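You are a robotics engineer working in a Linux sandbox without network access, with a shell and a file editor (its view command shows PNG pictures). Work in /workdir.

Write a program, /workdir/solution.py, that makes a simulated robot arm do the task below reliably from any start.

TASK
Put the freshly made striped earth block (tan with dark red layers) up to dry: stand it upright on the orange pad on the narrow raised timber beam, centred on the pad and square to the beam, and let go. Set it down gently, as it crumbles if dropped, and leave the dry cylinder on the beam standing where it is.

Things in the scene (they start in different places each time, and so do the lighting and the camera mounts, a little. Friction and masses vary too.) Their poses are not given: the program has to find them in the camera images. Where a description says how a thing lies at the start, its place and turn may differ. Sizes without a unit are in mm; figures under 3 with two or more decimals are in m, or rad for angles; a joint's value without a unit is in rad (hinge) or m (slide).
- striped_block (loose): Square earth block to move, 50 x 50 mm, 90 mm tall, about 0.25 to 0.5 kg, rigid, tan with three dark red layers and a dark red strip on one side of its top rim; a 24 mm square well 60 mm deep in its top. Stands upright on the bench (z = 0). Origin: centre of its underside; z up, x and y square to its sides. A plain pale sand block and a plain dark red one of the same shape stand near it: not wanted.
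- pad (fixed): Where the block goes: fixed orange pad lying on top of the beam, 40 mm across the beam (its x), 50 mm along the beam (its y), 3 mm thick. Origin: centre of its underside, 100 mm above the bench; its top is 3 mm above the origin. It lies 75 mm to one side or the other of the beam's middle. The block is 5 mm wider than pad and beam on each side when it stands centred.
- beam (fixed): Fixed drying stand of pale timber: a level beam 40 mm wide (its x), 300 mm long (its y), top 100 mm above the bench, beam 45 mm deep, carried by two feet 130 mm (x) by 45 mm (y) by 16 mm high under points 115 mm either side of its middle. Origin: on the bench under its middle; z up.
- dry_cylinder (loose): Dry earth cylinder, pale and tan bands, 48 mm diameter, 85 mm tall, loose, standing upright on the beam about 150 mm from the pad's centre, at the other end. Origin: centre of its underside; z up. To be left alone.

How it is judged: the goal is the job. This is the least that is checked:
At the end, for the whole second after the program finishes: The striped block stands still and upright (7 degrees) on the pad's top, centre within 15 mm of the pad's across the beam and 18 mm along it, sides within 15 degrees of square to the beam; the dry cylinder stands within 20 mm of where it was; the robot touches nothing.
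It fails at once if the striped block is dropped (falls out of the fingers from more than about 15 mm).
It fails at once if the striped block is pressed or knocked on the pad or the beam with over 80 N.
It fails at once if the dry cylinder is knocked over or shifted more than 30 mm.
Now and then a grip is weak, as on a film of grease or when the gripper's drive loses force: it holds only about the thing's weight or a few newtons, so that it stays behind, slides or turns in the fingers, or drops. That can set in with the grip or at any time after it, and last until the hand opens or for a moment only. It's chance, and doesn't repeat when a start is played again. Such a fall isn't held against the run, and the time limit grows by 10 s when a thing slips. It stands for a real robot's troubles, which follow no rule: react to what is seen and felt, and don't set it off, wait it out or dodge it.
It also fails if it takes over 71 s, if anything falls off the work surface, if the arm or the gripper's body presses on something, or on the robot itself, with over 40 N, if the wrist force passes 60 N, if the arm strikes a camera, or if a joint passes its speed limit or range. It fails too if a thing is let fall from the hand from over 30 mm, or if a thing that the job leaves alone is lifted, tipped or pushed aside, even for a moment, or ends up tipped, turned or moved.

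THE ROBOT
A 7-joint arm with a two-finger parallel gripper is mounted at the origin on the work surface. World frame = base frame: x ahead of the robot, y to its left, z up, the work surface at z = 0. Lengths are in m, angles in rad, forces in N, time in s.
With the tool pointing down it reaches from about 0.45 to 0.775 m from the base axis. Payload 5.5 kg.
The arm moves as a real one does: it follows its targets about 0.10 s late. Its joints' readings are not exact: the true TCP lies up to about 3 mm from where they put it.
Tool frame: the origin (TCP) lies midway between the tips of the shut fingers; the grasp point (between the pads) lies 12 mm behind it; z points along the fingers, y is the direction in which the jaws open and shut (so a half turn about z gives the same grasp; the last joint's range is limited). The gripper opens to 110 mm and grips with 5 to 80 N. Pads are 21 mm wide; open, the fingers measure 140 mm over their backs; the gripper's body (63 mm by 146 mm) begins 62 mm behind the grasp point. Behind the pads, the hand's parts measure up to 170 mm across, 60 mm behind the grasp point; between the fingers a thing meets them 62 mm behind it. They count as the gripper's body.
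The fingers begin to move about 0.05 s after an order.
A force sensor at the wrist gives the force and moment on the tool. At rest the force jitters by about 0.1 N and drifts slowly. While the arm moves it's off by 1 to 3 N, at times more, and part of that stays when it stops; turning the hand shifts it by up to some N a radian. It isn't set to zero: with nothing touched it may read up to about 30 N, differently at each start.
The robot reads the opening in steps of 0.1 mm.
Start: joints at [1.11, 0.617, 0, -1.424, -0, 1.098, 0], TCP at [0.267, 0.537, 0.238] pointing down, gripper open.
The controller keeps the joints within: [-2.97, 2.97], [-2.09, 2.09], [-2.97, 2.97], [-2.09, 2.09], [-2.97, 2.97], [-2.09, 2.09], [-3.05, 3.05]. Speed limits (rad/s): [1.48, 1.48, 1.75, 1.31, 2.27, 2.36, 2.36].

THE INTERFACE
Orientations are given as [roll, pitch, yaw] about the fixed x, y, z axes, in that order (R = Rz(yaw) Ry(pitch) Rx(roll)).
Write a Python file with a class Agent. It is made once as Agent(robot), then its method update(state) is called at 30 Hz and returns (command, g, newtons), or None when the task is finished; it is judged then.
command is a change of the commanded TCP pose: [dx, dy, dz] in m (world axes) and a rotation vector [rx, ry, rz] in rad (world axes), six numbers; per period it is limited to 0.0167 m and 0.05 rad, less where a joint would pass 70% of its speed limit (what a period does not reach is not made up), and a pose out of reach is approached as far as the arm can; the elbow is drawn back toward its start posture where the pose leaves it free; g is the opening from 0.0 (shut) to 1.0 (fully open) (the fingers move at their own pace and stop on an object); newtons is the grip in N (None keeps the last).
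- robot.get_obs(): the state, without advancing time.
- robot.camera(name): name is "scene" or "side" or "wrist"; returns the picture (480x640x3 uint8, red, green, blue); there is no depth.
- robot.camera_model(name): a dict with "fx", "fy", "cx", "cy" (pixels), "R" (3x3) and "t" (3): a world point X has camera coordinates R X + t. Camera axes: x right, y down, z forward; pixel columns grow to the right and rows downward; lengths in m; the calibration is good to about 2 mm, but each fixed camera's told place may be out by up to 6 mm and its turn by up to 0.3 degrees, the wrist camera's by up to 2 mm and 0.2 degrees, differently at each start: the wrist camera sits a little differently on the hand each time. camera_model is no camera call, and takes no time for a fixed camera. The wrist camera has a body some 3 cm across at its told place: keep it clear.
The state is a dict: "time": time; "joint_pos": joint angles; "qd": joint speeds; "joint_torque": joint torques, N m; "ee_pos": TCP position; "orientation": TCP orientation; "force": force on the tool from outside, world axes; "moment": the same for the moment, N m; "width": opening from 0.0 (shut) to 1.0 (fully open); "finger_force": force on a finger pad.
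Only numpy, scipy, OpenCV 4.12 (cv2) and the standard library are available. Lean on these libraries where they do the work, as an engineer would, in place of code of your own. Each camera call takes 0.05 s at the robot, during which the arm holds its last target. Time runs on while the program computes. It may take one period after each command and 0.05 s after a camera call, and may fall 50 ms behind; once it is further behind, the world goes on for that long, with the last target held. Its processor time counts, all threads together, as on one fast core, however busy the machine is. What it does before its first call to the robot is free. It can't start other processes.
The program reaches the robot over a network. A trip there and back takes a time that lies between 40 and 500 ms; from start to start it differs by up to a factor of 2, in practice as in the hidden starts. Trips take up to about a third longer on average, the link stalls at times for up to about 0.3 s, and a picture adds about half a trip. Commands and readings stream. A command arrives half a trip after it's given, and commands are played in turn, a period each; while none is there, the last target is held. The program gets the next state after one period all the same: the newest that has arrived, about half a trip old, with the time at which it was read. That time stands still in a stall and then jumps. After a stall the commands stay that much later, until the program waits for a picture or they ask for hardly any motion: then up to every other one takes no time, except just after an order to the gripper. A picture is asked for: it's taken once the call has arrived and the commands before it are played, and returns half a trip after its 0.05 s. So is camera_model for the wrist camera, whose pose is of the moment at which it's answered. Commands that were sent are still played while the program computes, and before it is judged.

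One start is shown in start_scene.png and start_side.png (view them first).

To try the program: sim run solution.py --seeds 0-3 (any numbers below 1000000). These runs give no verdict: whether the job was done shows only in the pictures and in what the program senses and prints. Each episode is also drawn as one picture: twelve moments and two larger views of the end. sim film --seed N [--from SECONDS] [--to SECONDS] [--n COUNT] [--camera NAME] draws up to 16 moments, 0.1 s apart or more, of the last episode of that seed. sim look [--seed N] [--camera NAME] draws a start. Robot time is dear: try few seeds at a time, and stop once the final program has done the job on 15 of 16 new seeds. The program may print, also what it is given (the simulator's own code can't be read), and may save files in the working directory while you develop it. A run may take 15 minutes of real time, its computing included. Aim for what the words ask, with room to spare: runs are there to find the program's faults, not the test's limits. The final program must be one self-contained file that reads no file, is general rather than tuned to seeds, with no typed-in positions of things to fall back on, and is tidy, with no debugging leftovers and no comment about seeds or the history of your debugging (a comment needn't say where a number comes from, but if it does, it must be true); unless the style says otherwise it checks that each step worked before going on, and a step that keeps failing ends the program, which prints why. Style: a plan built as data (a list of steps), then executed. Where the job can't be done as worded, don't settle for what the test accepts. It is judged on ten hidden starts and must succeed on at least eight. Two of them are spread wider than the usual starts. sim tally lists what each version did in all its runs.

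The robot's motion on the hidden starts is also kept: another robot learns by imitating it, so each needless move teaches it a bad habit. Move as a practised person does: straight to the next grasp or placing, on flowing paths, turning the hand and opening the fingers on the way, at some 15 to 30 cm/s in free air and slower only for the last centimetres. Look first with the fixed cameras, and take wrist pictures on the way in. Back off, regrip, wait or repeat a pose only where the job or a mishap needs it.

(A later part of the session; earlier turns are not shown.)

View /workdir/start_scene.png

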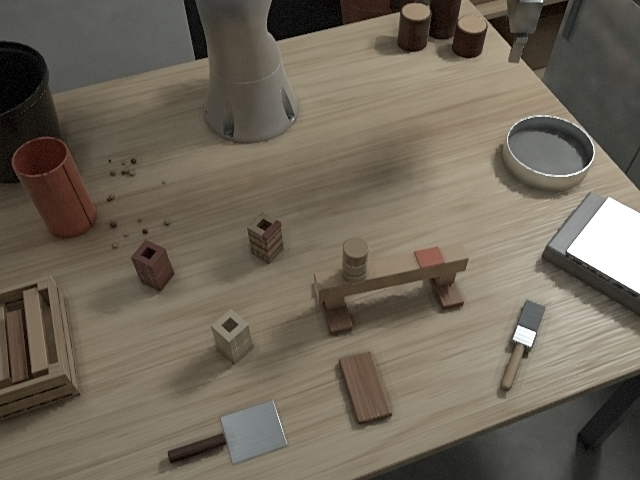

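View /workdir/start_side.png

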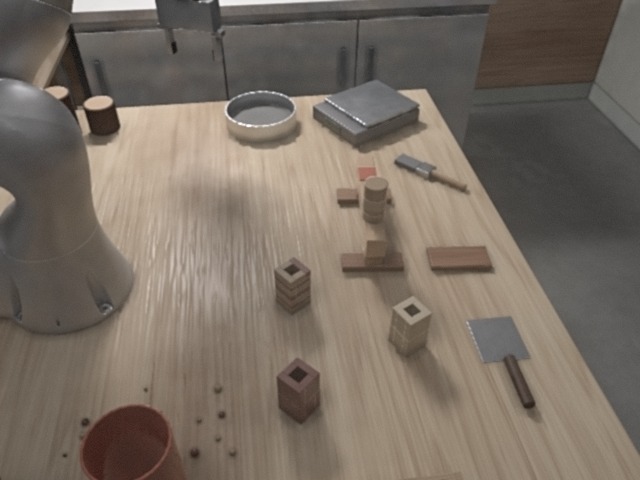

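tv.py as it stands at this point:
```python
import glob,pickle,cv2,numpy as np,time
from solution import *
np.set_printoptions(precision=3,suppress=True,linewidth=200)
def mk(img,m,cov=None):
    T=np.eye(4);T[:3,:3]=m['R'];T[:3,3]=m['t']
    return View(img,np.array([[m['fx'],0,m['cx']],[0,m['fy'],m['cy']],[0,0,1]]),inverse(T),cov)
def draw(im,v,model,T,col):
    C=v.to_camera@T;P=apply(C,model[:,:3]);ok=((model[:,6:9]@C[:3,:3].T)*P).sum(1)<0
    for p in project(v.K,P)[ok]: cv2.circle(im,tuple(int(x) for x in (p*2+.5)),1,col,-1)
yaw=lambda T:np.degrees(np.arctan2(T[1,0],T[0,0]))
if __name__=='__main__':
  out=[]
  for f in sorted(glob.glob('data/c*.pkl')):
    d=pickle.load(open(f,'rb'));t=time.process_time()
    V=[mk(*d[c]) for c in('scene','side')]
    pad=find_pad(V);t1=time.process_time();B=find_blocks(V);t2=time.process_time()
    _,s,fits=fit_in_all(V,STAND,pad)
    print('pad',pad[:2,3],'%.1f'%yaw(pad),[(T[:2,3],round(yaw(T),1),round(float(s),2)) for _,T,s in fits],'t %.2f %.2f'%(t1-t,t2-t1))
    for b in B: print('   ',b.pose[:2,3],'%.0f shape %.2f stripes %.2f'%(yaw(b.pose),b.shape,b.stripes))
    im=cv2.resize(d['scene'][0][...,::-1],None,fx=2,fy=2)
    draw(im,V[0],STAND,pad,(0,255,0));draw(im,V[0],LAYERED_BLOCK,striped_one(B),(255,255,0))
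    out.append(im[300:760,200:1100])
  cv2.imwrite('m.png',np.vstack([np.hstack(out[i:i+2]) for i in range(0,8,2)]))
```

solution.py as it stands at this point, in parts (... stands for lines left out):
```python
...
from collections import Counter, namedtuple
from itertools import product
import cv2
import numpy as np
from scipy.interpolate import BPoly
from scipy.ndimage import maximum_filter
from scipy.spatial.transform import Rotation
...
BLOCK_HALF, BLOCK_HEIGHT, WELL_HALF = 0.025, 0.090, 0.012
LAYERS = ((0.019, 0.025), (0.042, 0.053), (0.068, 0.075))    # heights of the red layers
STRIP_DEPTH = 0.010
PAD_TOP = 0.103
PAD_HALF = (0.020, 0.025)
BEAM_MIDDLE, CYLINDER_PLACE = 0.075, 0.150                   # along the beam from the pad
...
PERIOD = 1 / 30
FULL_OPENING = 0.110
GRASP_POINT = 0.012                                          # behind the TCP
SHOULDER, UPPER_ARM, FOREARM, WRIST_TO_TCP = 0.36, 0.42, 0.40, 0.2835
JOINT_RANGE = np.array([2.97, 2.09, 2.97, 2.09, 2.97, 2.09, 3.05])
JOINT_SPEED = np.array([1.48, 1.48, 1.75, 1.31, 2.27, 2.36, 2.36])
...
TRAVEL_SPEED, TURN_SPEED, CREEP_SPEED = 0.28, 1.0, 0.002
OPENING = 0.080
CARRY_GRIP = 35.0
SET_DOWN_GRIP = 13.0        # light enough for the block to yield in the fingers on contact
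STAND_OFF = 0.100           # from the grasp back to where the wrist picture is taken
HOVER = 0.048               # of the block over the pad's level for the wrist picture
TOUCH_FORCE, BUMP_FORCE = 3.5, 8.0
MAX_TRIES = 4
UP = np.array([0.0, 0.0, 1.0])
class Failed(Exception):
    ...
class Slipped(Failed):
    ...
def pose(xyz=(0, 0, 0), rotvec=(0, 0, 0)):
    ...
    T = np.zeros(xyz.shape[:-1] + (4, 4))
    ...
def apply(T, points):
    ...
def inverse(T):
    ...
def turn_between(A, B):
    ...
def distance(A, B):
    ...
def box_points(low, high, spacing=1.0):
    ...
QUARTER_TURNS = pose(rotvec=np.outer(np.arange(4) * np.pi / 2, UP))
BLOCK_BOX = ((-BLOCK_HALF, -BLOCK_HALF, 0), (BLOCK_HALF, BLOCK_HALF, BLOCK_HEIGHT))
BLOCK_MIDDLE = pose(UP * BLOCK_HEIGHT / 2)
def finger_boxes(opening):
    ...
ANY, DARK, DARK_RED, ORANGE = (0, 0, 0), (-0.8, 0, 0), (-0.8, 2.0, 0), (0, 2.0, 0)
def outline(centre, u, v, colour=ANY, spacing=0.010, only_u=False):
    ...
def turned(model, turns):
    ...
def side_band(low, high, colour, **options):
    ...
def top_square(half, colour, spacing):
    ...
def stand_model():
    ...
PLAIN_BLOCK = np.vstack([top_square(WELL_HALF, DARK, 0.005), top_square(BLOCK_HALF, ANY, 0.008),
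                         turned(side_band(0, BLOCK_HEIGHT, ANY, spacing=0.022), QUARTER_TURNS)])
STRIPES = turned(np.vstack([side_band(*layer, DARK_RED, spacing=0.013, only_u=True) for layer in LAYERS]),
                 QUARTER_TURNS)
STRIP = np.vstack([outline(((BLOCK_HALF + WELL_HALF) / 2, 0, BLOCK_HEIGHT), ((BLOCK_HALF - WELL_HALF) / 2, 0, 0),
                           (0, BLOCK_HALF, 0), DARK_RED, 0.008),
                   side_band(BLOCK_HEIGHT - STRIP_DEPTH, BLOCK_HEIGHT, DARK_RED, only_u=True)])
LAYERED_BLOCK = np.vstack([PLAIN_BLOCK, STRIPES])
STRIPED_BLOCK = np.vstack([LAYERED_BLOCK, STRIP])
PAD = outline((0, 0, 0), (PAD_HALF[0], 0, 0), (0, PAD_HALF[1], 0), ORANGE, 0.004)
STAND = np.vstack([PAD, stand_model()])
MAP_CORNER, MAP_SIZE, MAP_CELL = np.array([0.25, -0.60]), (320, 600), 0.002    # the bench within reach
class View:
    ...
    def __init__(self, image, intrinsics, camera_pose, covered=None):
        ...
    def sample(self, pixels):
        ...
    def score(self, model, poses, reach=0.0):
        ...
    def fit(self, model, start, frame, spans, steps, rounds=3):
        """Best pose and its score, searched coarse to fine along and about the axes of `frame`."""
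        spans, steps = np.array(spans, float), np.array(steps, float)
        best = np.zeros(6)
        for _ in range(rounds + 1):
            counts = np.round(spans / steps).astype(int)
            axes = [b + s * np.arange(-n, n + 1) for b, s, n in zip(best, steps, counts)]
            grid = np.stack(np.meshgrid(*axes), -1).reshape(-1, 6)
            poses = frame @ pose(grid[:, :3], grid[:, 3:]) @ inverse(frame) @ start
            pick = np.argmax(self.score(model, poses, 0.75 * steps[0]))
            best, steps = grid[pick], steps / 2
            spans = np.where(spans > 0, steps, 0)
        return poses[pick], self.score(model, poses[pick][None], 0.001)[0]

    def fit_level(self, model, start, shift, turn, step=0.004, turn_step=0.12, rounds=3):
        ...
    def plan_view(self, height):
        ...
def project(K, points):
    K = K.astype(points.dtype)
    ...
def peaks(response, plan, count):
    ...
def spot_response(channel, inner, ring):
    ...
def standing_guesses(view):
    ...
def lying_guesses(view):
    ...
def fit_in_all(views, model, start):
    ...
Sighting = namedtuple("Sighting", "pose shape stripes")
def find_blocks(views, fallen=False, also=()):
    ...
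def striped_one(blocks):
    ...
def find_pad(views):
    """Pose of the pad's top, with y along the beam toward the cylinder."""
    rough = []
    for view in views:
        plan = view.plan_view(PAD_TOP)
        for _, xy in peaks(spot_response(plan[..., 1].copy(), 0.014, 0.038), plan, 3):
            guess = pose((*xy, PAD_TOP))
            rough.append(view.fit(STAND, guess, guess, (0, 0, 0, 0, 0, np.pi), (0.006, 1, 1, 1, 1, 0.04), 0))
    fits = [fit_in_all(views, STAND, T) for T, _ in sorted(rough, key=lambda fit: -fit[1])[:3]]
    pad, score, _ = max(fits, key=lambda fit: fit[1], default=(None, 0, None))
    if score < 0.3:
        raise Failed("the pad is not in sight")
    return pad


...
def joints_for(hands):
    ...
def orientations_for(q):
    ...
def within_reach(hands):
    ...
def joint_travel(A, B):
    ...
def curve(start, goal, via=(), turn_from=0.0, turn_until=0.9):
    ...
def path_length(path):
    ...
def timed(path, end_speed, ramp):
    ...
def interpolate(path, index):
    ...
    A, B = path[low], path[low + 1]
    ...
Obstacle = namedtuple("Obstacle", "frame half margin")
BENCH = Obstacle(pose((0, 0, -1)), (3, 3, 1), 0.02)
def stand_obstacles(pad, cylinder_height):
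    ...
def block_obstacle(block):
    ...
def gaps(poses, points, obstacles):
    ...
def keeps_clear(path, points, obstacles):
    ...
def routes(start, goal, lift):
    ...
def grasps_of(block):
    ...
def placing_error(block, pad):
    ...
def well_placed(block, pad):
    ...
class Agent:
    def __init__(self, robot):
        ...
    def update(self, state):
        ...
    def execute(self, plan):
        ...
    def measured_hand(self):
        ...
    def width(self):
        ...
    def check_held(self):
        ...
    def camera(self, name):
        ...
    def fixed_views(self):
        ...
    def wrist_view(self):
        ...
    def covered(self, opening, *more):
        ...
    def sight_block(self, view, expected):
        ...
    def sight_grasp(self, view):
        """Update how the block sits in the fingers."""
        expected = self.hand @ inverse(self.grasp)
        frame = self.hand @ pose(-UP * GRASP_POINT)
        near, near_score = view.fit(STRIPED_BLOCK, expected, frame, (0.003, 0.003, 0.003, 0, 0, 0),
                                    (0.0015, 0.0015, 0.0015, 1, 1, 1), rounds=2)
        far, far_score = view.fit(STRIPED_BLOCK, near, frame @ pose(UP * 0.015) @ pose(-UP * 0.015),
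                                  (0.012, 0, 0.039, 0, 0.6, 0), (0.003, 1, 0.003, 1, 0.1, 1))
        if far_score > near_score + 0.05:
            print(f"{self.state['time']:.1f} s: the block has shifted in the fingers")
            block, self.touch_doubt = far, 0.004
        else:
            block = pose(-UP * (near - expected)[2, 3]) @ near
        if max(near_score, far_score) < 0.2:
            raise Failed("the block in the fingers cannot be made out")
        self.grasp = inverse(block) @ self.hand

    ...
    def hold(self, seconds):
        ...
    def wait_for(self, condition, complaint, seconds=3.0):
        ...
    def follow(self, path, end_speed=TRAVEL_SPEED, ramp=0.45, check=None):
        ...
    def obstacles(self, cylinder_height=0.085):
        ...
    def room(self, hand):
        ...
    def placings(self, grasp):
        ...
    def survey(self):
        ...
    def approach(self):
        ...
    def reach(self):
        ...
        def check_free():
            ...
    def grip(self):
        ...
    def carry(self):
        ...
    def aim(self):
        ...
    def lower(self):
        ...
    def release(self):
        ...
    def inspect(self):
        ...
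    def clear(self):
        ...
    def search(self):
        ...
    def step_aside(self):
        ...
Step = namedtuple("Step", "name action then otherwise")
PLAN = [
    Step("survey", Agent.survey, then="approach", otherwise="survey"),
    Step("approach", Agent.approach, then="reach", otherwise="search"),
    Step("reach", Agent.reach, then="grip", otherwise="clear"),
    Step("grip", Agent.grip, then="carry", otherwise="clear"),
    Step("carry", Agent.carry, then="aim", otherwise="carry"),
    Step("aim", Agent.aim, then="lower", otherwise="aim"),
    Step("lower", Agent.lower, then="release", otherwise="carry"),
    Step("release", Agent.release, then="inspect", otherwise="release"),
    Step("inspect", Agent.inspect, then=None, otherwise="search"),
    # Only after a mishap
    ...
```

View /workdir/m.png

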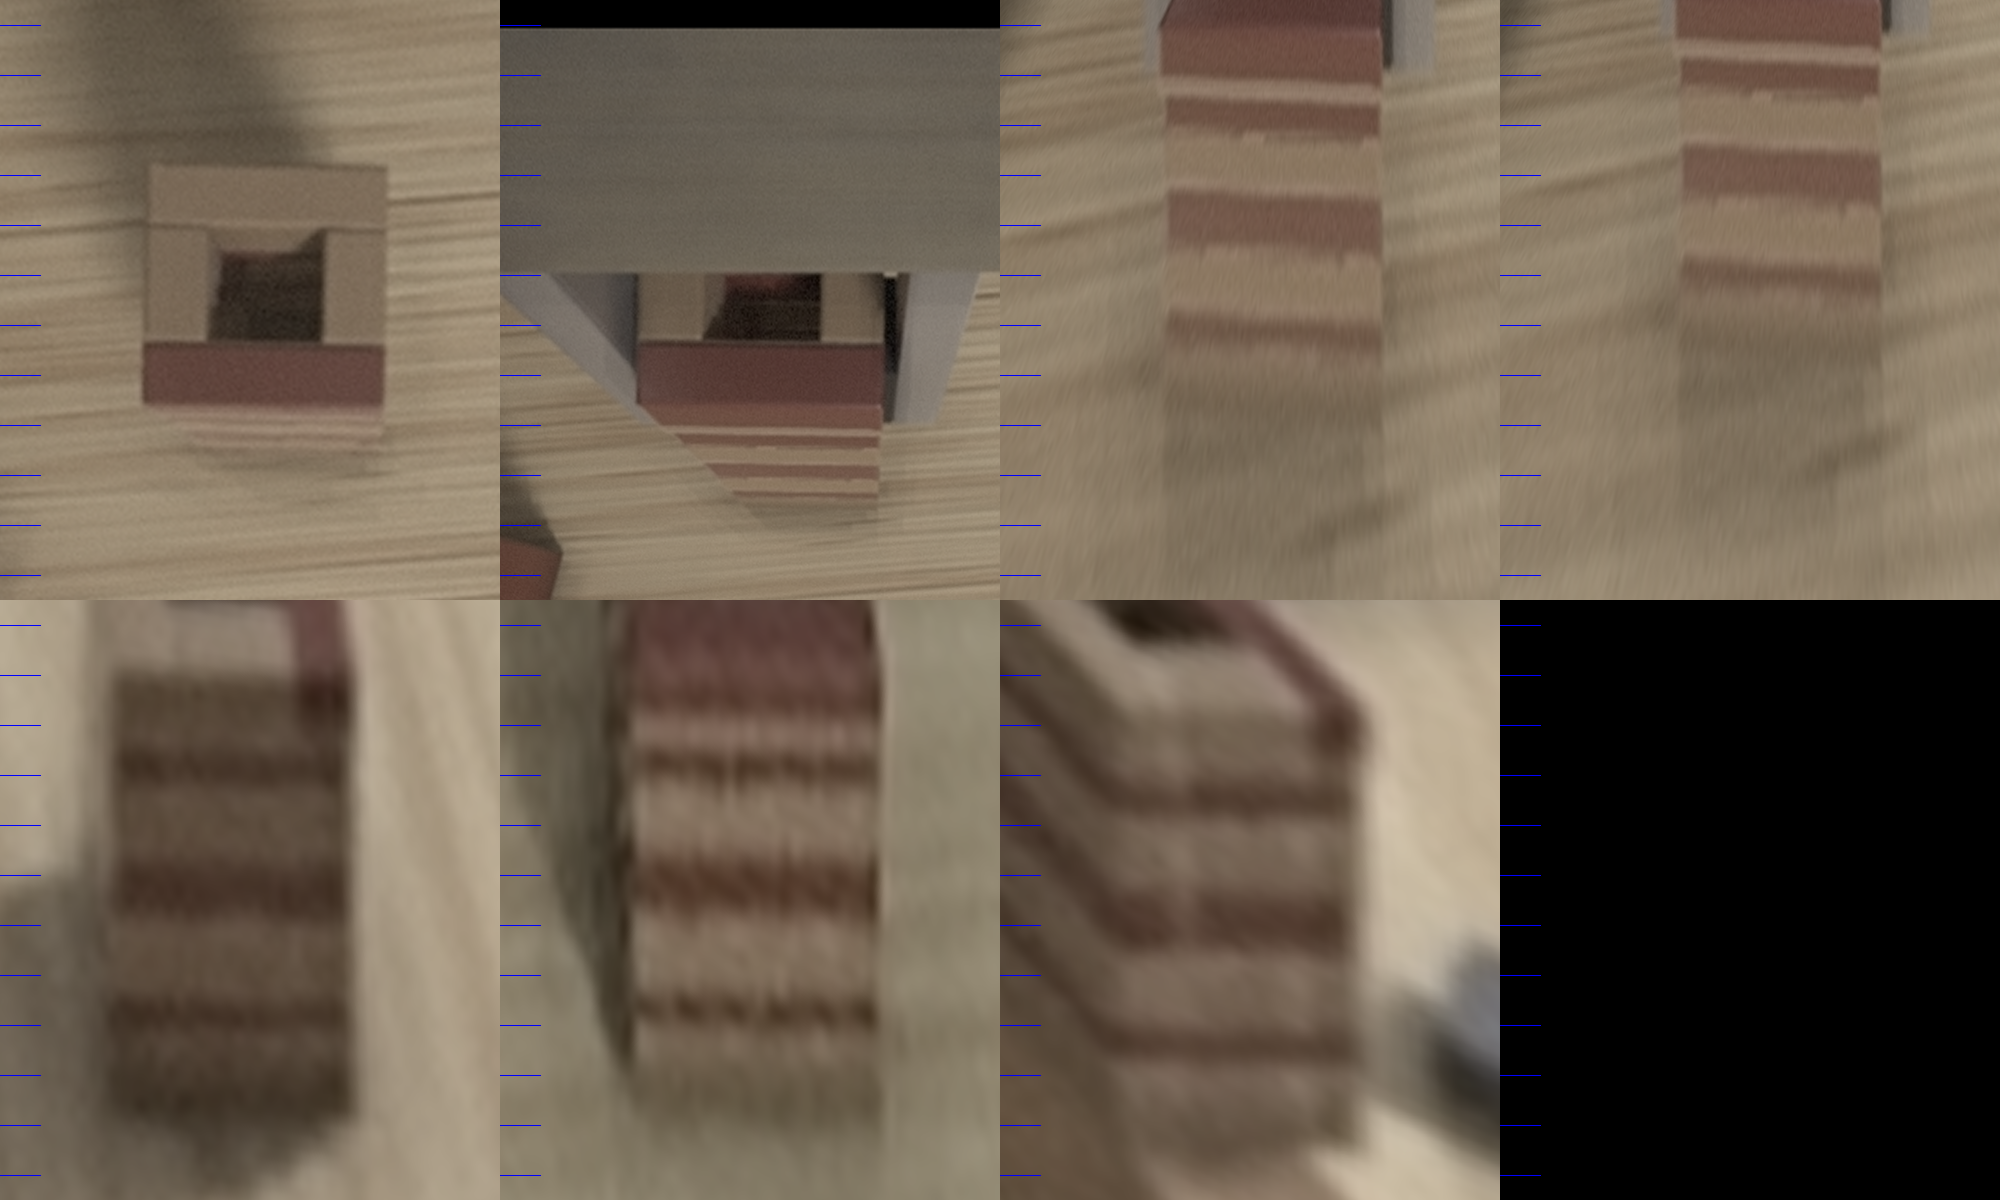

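```bash
cd /workdir; sed -i 's/return poses\[pick\], self.score(model, poses\[pick\]\[None\], 0.001)\[0\]/return poses[pick], self.score(model, poses[pick][None], 0.003)[0]/' solution.py
cat > tv2.py <<'E'
from tv import *
out=[]
for f in sorted(glob.glob('data/c*.pkl')):
    d=pickle.load(open(f,'rb'));V=[mk(*d[c]) for c in('scene','side')]
    rough=[]
    for view in V:
        plan = view.plan_view(PAD_TOP);r=spot_response(plan[..., 1].copy(), 0.014, 0.038)
        for c, xy in peaks(r, plan, 3):
            guess = pose((*xy, PAD_TOP))
            T,s=view.fit(STAND, guess, guess, (0, 0, 0, 0, 0, np.pi), (0.006, 1, 1, 1, 1, 0.04), 0)
            M,s2,fits=fit_in_all(V,STAND,T)
            _,s3,_=fit_in_all(V,STAND,M@QUARTER_TURNS[2])
            print('  ',V.index(view),xy,'resp %.2f yaw %.0f rough %.2f all %.2f flip %.2f'%(r[c],yaw(T),s,s2,s3),['%.2f'%x[2] for x in fits])
    print()
E
OMP_NUM_THREADS=1 python tv2.py
```

```text
   0 [0.658 0.19 ] resp 0.33 yaw 25 rough 0.40 all 0.47 flip 0.28 ['0.52', '0.42']
   0 [ 0.62  -0.222] resp 0.15 yaw 73 rough 0.20 all 0.18 flip 0.20 ['0.22', '0.14']
   0 [0.664 0.318] resp 0.14 yaw -176 rough 0.26 all 0.21 flip 0.17 ['0.27', '0.16']
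   1 [0.65  0.178] resp 0.26 yaw 23 rough 0.39 all 0.47 flip 0.28 ['0.52', '0.42']
   1 [ 0.602 -0.244] resp 0.10 yaw -23 rough 0.24 all 0.20 flip 0.20 ['0.26', '0.14']
   1 [0.612 0.018] resp 0.07 yaw -5 rough 0.15 all 0.13 flip 0.14 ['0.17', '0.10']

   0 [0.644 0.21 ] resp 0.19 yaw 156 rough 0.39 all 0.40 flip 0.27 ['0.40', '0.40']
   0 [ 0.46 -0.2 ] resp 0.08 yaw -101 rough 0.14 all 0.13 flip 0.13 ['0.15', '0.11']
   0 [ 0.506 -0.314] resp 0.04 yaw -83 rough 0.19 all 0.19 flip 0.13 ['0.24', '0.14']
   1 [0.652 0.202] resp 0.20 yaw 156 rough 0.34 all 0.40 flip 0.27 ['0.40', '0.40']
   1 [0.658 0.102] resp 0.12 yaw 156 rough 0.17 all 0.15 flip 0.17 ['0.18', '0.11']
   1 [ 0.456 -0.388] resp 0.10 yaw -9 rough 0.21 all 0.17 flip 0.20 ['0.21', '0.12']

   0 [0.428 0.042] resp 0.29 yaw -25 rough 0.40 all 0.37 flip 0.24 ['0.42', '0.32']
   0 [ 0.496 -0.286] resp 0.14 yaw -44 rough 0.19 all 0.19 flip 0.19 ['0.22', '0.16']
   0 [ 0.66 -0.25] resp 0.11 yaw 103 rough 0.16 all 0.18 flip 0.13 ['0.19', '0.18']
   1 [ 0.484 -0.308] resp 0.09 yaw -165 rough 0.15 all 0.20 flip 0.17 ['0.22', '0.19']
   1 [ 0.626 -0.314] resp 0.07 yaw 163 rough 0.14 all 0.18 flip 0.13 ['0.21', '0.14']
   1 [ 0.658 -0.254] resp 0.06 yaw 115 rough 0.15 all 0.18 flip 0.12 ['0.19', '0.17']

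   0 [0.58 0.21] resp 0.27 yaw 5 rough 0.44 all 0.35 flip 0.27 ['0.44', '0.26']
   0 [ 0.624 -0.214] resp 0.19 yaw -53 rough 0.18 all 0.19 flip 0.17 ['0.19', '0.18']
   0 [ 0.782 -0.33 ] resp 0.08 yaw -108 rough 0.15 all 0.14 flip 0.13 ['0.17', '0.12']
   1 [ 0.508 -0.314] resp 0.13 yaw 179 rough 0.18 all 0.18 flip 0.15 ['0.23', '0.13']
   1 [ 0.598 -0.28 ] resp 0.09 yaw -46 rough 0.16 all 0.18 flip 0.18 ['0.21', '0.15']
   1 [0.576 0.21 ] resp 0.06 yaw -174 rough 0.16 all 0.27 flip 0.35 ['0.34', '0.20']

   0 [0.562 0.212] resp 0.26 yaw 156 rough 0.42 all 0.34 flip 0.23 ['0.44', '0.24']
   0 [ 0.586 -0.18 ] resp 0.06 yaw 9 rough 0.14 all 0.15 flip 0.10 ['0.17', '0.14']
   0 [ 0.522 -0.18 ] resp 0.05 yaw -138 rough 0.13 all 0.14 flip 0.11 ['0.16', '0.12']
   1 [ 0.482 -0.368] resp 0.07 yaw 174 rough 0.19 all 0.21 flip 0.17 ['0.24', '0.18']
   1 [0.568 0.21 ] resp 0.06 yaw -99 rough 0.19 all 0.22 flip 0.15 ['0.22', '0.22']
   1 [ 0.522 -0.25 ] resp 0.04 yaw -50 rough 0.13 all 0.12 flip 0.12 ['0.14', '0.11']

   0 [0.552 0.168] resp 0.32 yaw -11 rough 0.34 all 0.42 flip 0.30 ['0.45', '0.39']
   0 [ 0.478 -0.148] resp 0.11 yaw -156 rough 0.16 all 0.20 flip 0.16 ['0.23', '0.17']
   0 [ 0.532 -0.27 ] resp 0.06 yaw 2 rough 0.14 all 0.16 flip 0.18 ['0.17', '0.16']
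   1 [0.546 0.178] resp 0.23 yaw -11 rough 0.32 all 0.42 flip 0.30 ['0.45', '0.39']
   1 [0.518 0.242] resp 0.06 yaw -9 rough 0.21 all 0.19 flip 0.17 ['0.27', '0.11']
   1 [ 0.754 -0.138] resp 0.05 yaw 94 rough 0.09 all 0.09 flip 0.07 ['0.11', '0.07']

   0 [0.434 0.068] resp 0.17 yaw -5 rough 0.32 all 0.39 flip 0.29 ['0.43', '0.34']
   0 [ 0.47  -0.346] resp 0.15 yaw -32 rough 0.18 all 0.18 flip 0.18 ['0.21', '0.16']
   0 [ 0.53  -0.346] resp 0.06 yaw -64 rough 0.19 all 0.14 flip 0.12 ['0.19', '0.10']
   1 [0.43  0.078] resp 0.25 yaw -7 rough 0.34 all 0.39 flip 0.29 ['0.43', '0.34']
   1 [0.478 0.134] resp 0.10 yaw 179 rough 0.23 all 0.22 flip 0.20 ['0.27', '0.16']
   1 [0.402 0.138] resp 0.09 yaw 174 rough 0.15 all 0.13 flip 0.15 ['0.20', '0.07']

   0 [0.62  0.224] resp 0.16 yaw 167 rough 0.32 all 0.32 flip 0.22 ['0.38', '0.26']
   0 [ 0.456 -0.03 ] resp 0.09 yaw -76 rough 0.16 all 0.13 flip 0.10 ['0.16', '0.10']
   0 [ 0.522 -0.056] resp 0.09 yaw -112 rough 0.14 all 0.19 flip 0.11 ['0.20', '0.18']
   1 [0.624 0.238] resp 0.15 yaw 165 rough 0.24 all 0.32 flip 0.22 ['0.38', '0.26']
   1 [ 0.448 -0.118] resp 0.05 yaw -39 rough 0.14 all 0.13 flip 0.13 ['0.14', '0.11']
   1 [ 0.258 -0.454] resp 0.03 yaw 71 rough 0.07 all 0.13 flip 0.13 ['0.15', '0.12']

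   0 [0.488 0.328] resp 0.22 yaw -165 rough 0.28 all 0.34 flip 0.27 ['0.39', '0.29']
   0 [ 0.794 -0.348] resp 0.07 yaw 0 rough 0.13 all 0.11 flip 0.08 ['0.15', '0.07']
   0 [ 0.786 -0.384] resp 0.07 yaw 147 rough 0.14 all 0.16 flip 0.14 ['0.21', '0.10']
   1 [0.476 0.318] resp 0.15 yaw -165 rough 0.24 all 0.34 flip 0.27 ['0.39', '0.29']
   1 [ 0.468 -0.408] resp 0.05 yaw 165 rough 0.19 all 0.22 flip 0.14 ['0.28', '0.16']
   1 [ 0.696 -0.452] resp 0.04 yaw 163 rough 0.10 all 0.12 flip 0.09 ['0.13', '0.11']

   0 [0.47  0.344] resp 0.32 yaw -172 rough 0.39 all 0.35 flip 0.28 ['0.40', '0.31']
   0 [ 0.426 -0.176] resp 0.11 yaw -80 rough 0.20 all 0.16 flip 0.12 ['0.22', '0.10']
   0 [ 0.672 -0.192] resp 0.11 yaw -142 rough 0.17 all 0.16 flip 0.11 ['0.20', '0.12']
   1 [0.466 0.344] resp 0.21 yaw -165 rough 0.30 all 0.37 flip 0.29 ['0.42', '0.33']
   1 [ 0.624 -0.266] resp 0.05 yaw 128 rough 0.11 all 0.13 flip 0.09 ['0.13', '0.13']
   1 [ 0.458 -0.378] resp 0.04 yaw 0 rough 0.12 all 0.13 flip 0.14 ['0.14', '0.11']
```

```bash
cd /workdir; python - <<'E'
s=open('solution.py').read()
old=s[s.index("    fits = [fit_in_all(views, STAND, T)"):s.index("    return pad\n")]
new='''    if not rough:
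        raise Failed("there is nothing orange in sight")
    fits = [fit_in_all(views, STAND, T) for T, _ in sorted(rough, key=lambda fit: -fit[1])[:3]]
    best = max(fits, key=lambda fit: fit[1])
    end_for_end = fit_in_all(views, STAND, best[0] @ QUARTER_TURNS[2])
    pad, score, _ = max(best, end_for_end, key=lambda fit: fit[1])
    if score < 0.25:
        raise Failed("the pad is not in sight")
'''
s=s.replace(old,new).replace("frame @ pose(UP * 0.015) @ pose(-UP * 0.015),","frame,")
open('solution.py','w').write(s)
E
cat > wrap.txt <<'E'

# ---- development wrapper
import pickle, time as _t
np.set_printoptions(precision=4,suppress=True,linewidth=200)
_A=Agent; _fit=View.fit; _init=View.__init__; LOG={'st':[],'views':[],'fits':[]}
def _i(s,im,K,T,cov=None):
    _init(s,im,K,T,cov); s.idx=len(LOG['views']); s.w=cov is not None; LOG['views'].append((im,K,T,cov))
def _f(s,model,*a,**k):
    r=_fit(s,model,*a,**k)
    if s.w: LOG['fits'].append((s.idx,model,r[0],r[1]))
    return r
View.__init__=_i; View.fit=_f
def _wrap(st):
    def act(a):
        a.cur=st.name; a.marks.append('%s@%.1f'%(st.name,a.state['time'])); n=len(LOG['fits'])
        if st.name in('release','clear','lower','grip'): a.dump()
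        try: yield from st.action(a) or ()
        finally:
            if len(LOG['fits'])>n and st.name!='search': a.marks.append(str(['%.2f'%f[3] for f in LOG['fits'][n:]]).replace("'",''))
    return st._replace(action=act)
PLAN=[_wrap(s) for s in PLAN]
class Agent(_A):
    def __init__(s,r):
        super().__init__(r); s.marks=[]; s.cur=''; s.id=None
    def dump(s): pickle.dump(LOG,open('/workdir/data/r%s.pkl'%s.id,'wb'))
    def update(s,st):
        if s.id is None: s.id='%d'%(_t.time_ns()//1000%10**10); print('log',s.id)
        r=super().update(st)
        LOG['st'].append((st,s.hand,s.cur,s.opening,s.grip_force))
        if r is None:
            s.dump(); print(' '.join(s.marks)); print('block',s.block[:3,3],'pad',s.pad[:2,3])
        return r
E
cat > go.sh <<'E'
cat solution.py wrap.txt $2 > dev.py; sim run dev.py --seeds $1
E
OMP_NUM_THREADS=1 python tv.py | grep -v "stripes -\?0.0"; sh go.sh 0-2
```

```text
pad [0.655 0.181] 22.8 [(array([0.656, 0.185]), np.float64(23.7), 0.52), (array([0.652, 0.175]), np.float64(22.0), 0.42)] t 0.95 0.11
    [ 0.558 -0.099] -7 shape 0.66 stripes 0.52
pad [0.645 0.203] 155.0 [(array([0.643, 0.21 ]), np.float64(155.0), 0.4), (array([0.646, 0.196]), np.float64(155.0), 0.4)] t 0.59 0.12
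    [ 0.469 -0.192] 36 shape 0.62 stripes 0.30
pad [0.428 0.039] -23.1 [(array([0.426, 0.043]), np.float64(-23.1), 0.42), (array([0.429, 0.032]), np.float64(-20.5), 0.32)] t 0.33 0.12
    [ 0.653 -0.26 ] 1 shape 0.71 stripes 0.34
pad [0.577 0.205] 3.9 [(array([0.577, 0.208]), np.float64(3.1), 0.44), (array([0.575, 0.19 ]), np.float64(3.9), 0.27)] t 0.35 0.14
    [ 0.529 -0.255] -2 shape 0.73 stripes 0.52
pad [0.562 0.209] 157.3 [(array([0.563, 0.213]), np.float64(156.4), 0.44), (array([0.562, 0.199]), np.float64(159.0), 0.24)] t 0.31 0.12
    [ 0.529 -0.188] 12 shape 0.62 stripes 0.28
pad [0.547 0.165] -12.2 [(array([0.547, 0.163]), np.float64(-11.3), 0.45), (array([0.548, 0.168]), np.float64(-13.1), 0.4)] t 0.40 0.13
    [ 0.534 -0.261] 39 shape 0.61 stripes 0.31
pad [0.432 0.07 ] -7.0 [(array([0.432, 0.061]), np.float64(-6.1), 0.43), (array([0.43 , 0.067]), np.float64(-8.7), 0.35)] t 0.33 0.12
    [ 0.707 -0.133] -8 shape 0.61 stripes 0.35
pad [0.622 0.225] 165.3 [(array([0.623, 0.227]), np.float64(165.3), 0.38), (array([0.62 , 0.222]), np.float64(166.1), 0.26)] t 0.29 0.09
    [ 0.457 -0.035] -28 shape 0.68 stripes 0.38
pad [0.484 0.318] -164.5 [(array([0.489, 0.323]), np.float64(-164.5), 0.39), (array([0.476, 0.312]), np.float64(-165.3), 0.29)] t 0.32 0.12
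    [ 0.515 -0.014] -10 shape 0.65 stripes 0.39
pad [0.468 0.34 ] -165.5 [(array([0.47 , 0.339]), np.float64(-165.5), 0.42), (array([0.465, 0.34 ]), np.float64(-165.5), 0.33)] t 0.21 0.10
    [ 0.652 -0.204] 42 shape 0.64 stripes 0.25
seed 0: ran (17.03 s, 0.95 s of it while the program computed)
  peaks (forces smoothed over 0.04 s; joint_speed as a share of its limit): {'wrist_N': 18.52, 'joint_speed': 0.49}
  printed:
    log 8918071301
    Seen 0.1 mm across, -0.8 mm along and -0.7 degrees off the pad.
    The block stands on the pad.
    survey@0.0 approach@0.0 reach@5.2 [0.60, 0.63] grip@6.9 carry@7.5 aim@10.1 [0.47, 0.44, 0.87, 0.60] lower@10.8 release@13.5 inspect@14.7 [0.59, 0.61]
    block [0.6509 0.2064 0.103 ] pad [0.6506 0.2056]
seed 1: ran (16.55 s, 0.7 s of it while the program computed)
  peaks (forces smoothed over 0.04 s; joint_speed as a share of its limit): {'wrist_N': 21.47, 'joint_speed': 0.4}
  printed:
    log 8917673713
    Seen 0.6 mm across, 0.8 mm along and 0.7 degrees off the pad.
    The block stands on the pad.
    survey@0.0 approach@0.0 reach@5.1 [0.49, 0.50] grip@6.9 carry@7.6 aim@9.3 [0.56, 0.56, 0.86, 0.57] lower@10.2 release@12.8 inspect@14.1 [0.49, 0.50]
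    block [0.6494 0.1918 0.103 ] pad [0.6491 0.1908]
seed 2: ran (13.07 s, 3.43 s of it while the program computed)
  peaks (forces smoothed over 0.04 s; joint_speed as a share of its limit): {'wrist_N': 0.03, 'joint_speed': 0.0}
  printed:
    log 8917413042
    0.0 s, approach: there is no clear way to grasp the block
    2.6 s, approach: there is no clear way to grasp the block
    5.8 s, approach: there is no clear way to grasp the block
    9.0 s, approach: there is no clear way to grasp the block
    Stopped: the step 'approach' keeps failing.
    survey@0.0 approach@0.0 search@0.0 approach@2.6 search@2.6 approach@5.8 search@5.8 approach@9.0
    block [ 0.6533 -0.2605  0.    ] pad [0.4272 0.0385]
seed 0 drawn, picture: /workdir/pics/film_15_0.png
seed 1 drawn, picture: /workdir/pics/film_15_1.png
seed 2 drawn, picture: /workdir/pics/film_15_2.png
3 run
```

View /workdir/pics/film_15_0.png

```bash
cd /workdir; cat > show.py <<'E'
import sys
from tv import *
out=[]
for id in sys.argv[1:]:
  L=pickle.load(open(f'data/r{id}.pkl','rb'))
  for i,(im,K,T,cov) in enumerate(L['views']):
    if cov is None: continue
    v=View(im,K,T,cov);I=cv2.resize(im[...,::-1],None,fx=2,fy=2)
    cs,_=cv2.findContours(cv2.resize(cov,None,fx=2,fy=2),cv2.RETR_LIST,cv2.CHAIN_APPROX_SIMPLE);cv2.drawContours(I,cs,-1,(255,0,0),1)
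    F=[f for f in L['fits'] if f[0]==i]
    for f in ([F[0],F[-1]] if len(F)==4 else F[-1:]): draw(I,v,f[1],f[2],(0,255,0))
    if len(F)==4: draw(I,v,F[1][1],F[1][2],(0,0,255))
    out.append(I[200:800,380:1040])
while len(out)%3: out.append(out[0]*0)
cv2.imwrite('m.png',np.vstack([np.hstack(out[i:i+3]) for i in range(0,len(out),3)]))
E
python show.py 8918071301 8917673713
python - <<'E'
from tv import *
for p in ([.4272,.0385,.153],[.4272,.0385,.2],[.42,0,.05],[.4,0,.15],[.78,0,.05],[.78,0,.2]):
    print(p,joints_for(pose([p],(0,np.pi,0))))
E
```

View /workdir/m.png

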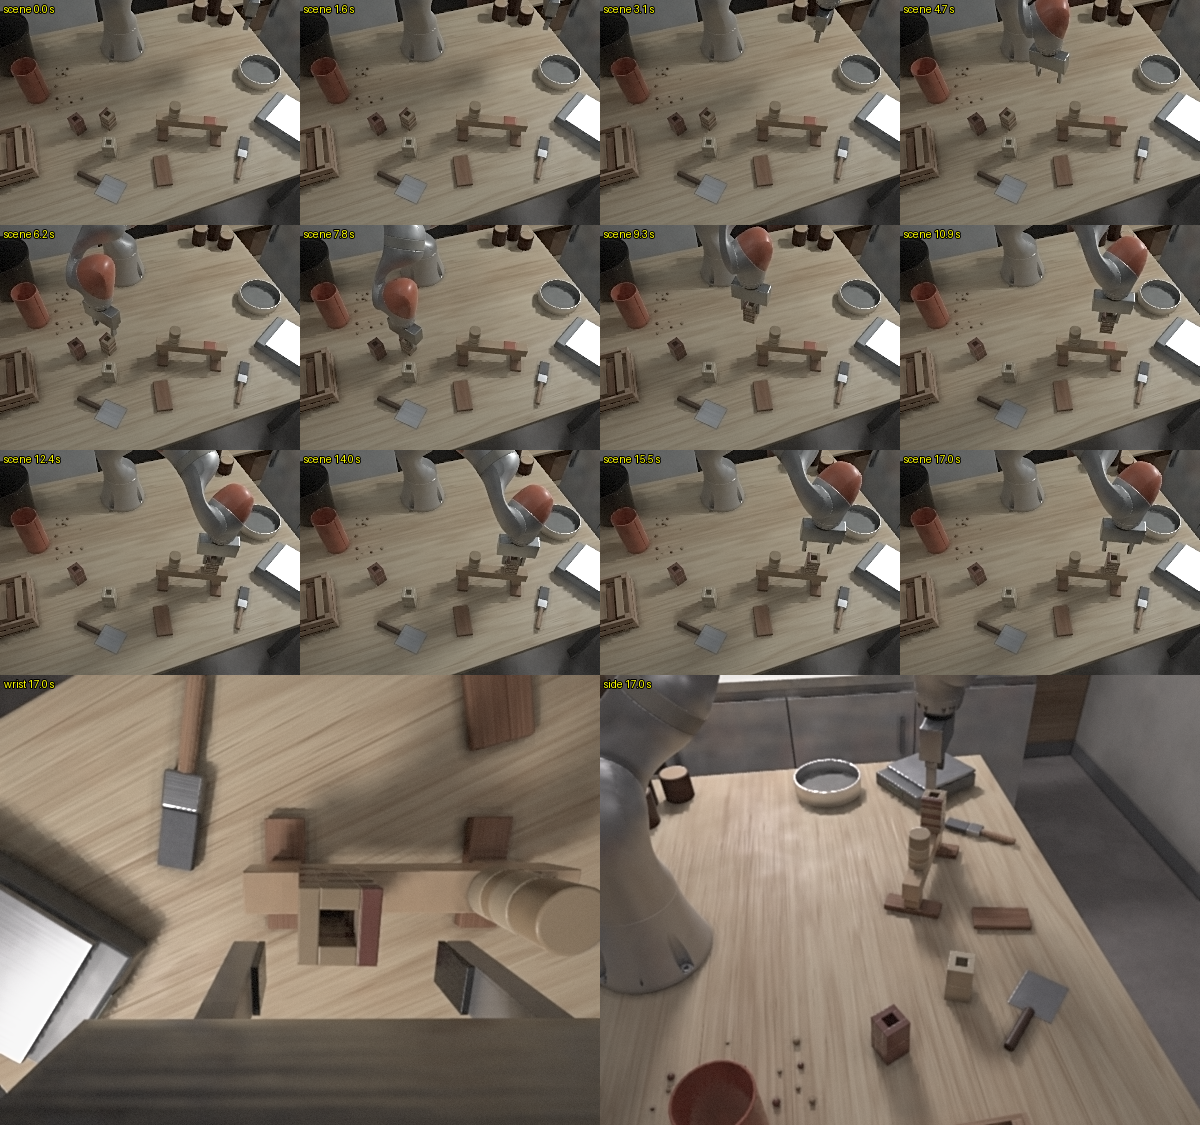

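```text
[0.4272, 0.0385, 0.153] [[ 0.09   0.422  0.    -2.022 -0.     0.697  0.09 ]]
[0.4272, 0.0385, 0.2] [[ 0.09   0.332  0.    -1.991 -0.     0.818  0.09 ]]
[0.42, 0, 0.05] [[ 0.     0.642  0.    -2.065  0.     0.435  0.   ]]
[0.4, 0, 0.15] [[ 0.     0.379  0.    -2.105  0.     0.657  0.   ]]
[0.78, 0, 0.05] [[ 0.     1.301  0.    -0.624  0.     1.217  0.   ]]
[0.78, 0, 0.2] [[ 0.     1.148  0.    -0.545  0.     1.448  0.   ]]
```

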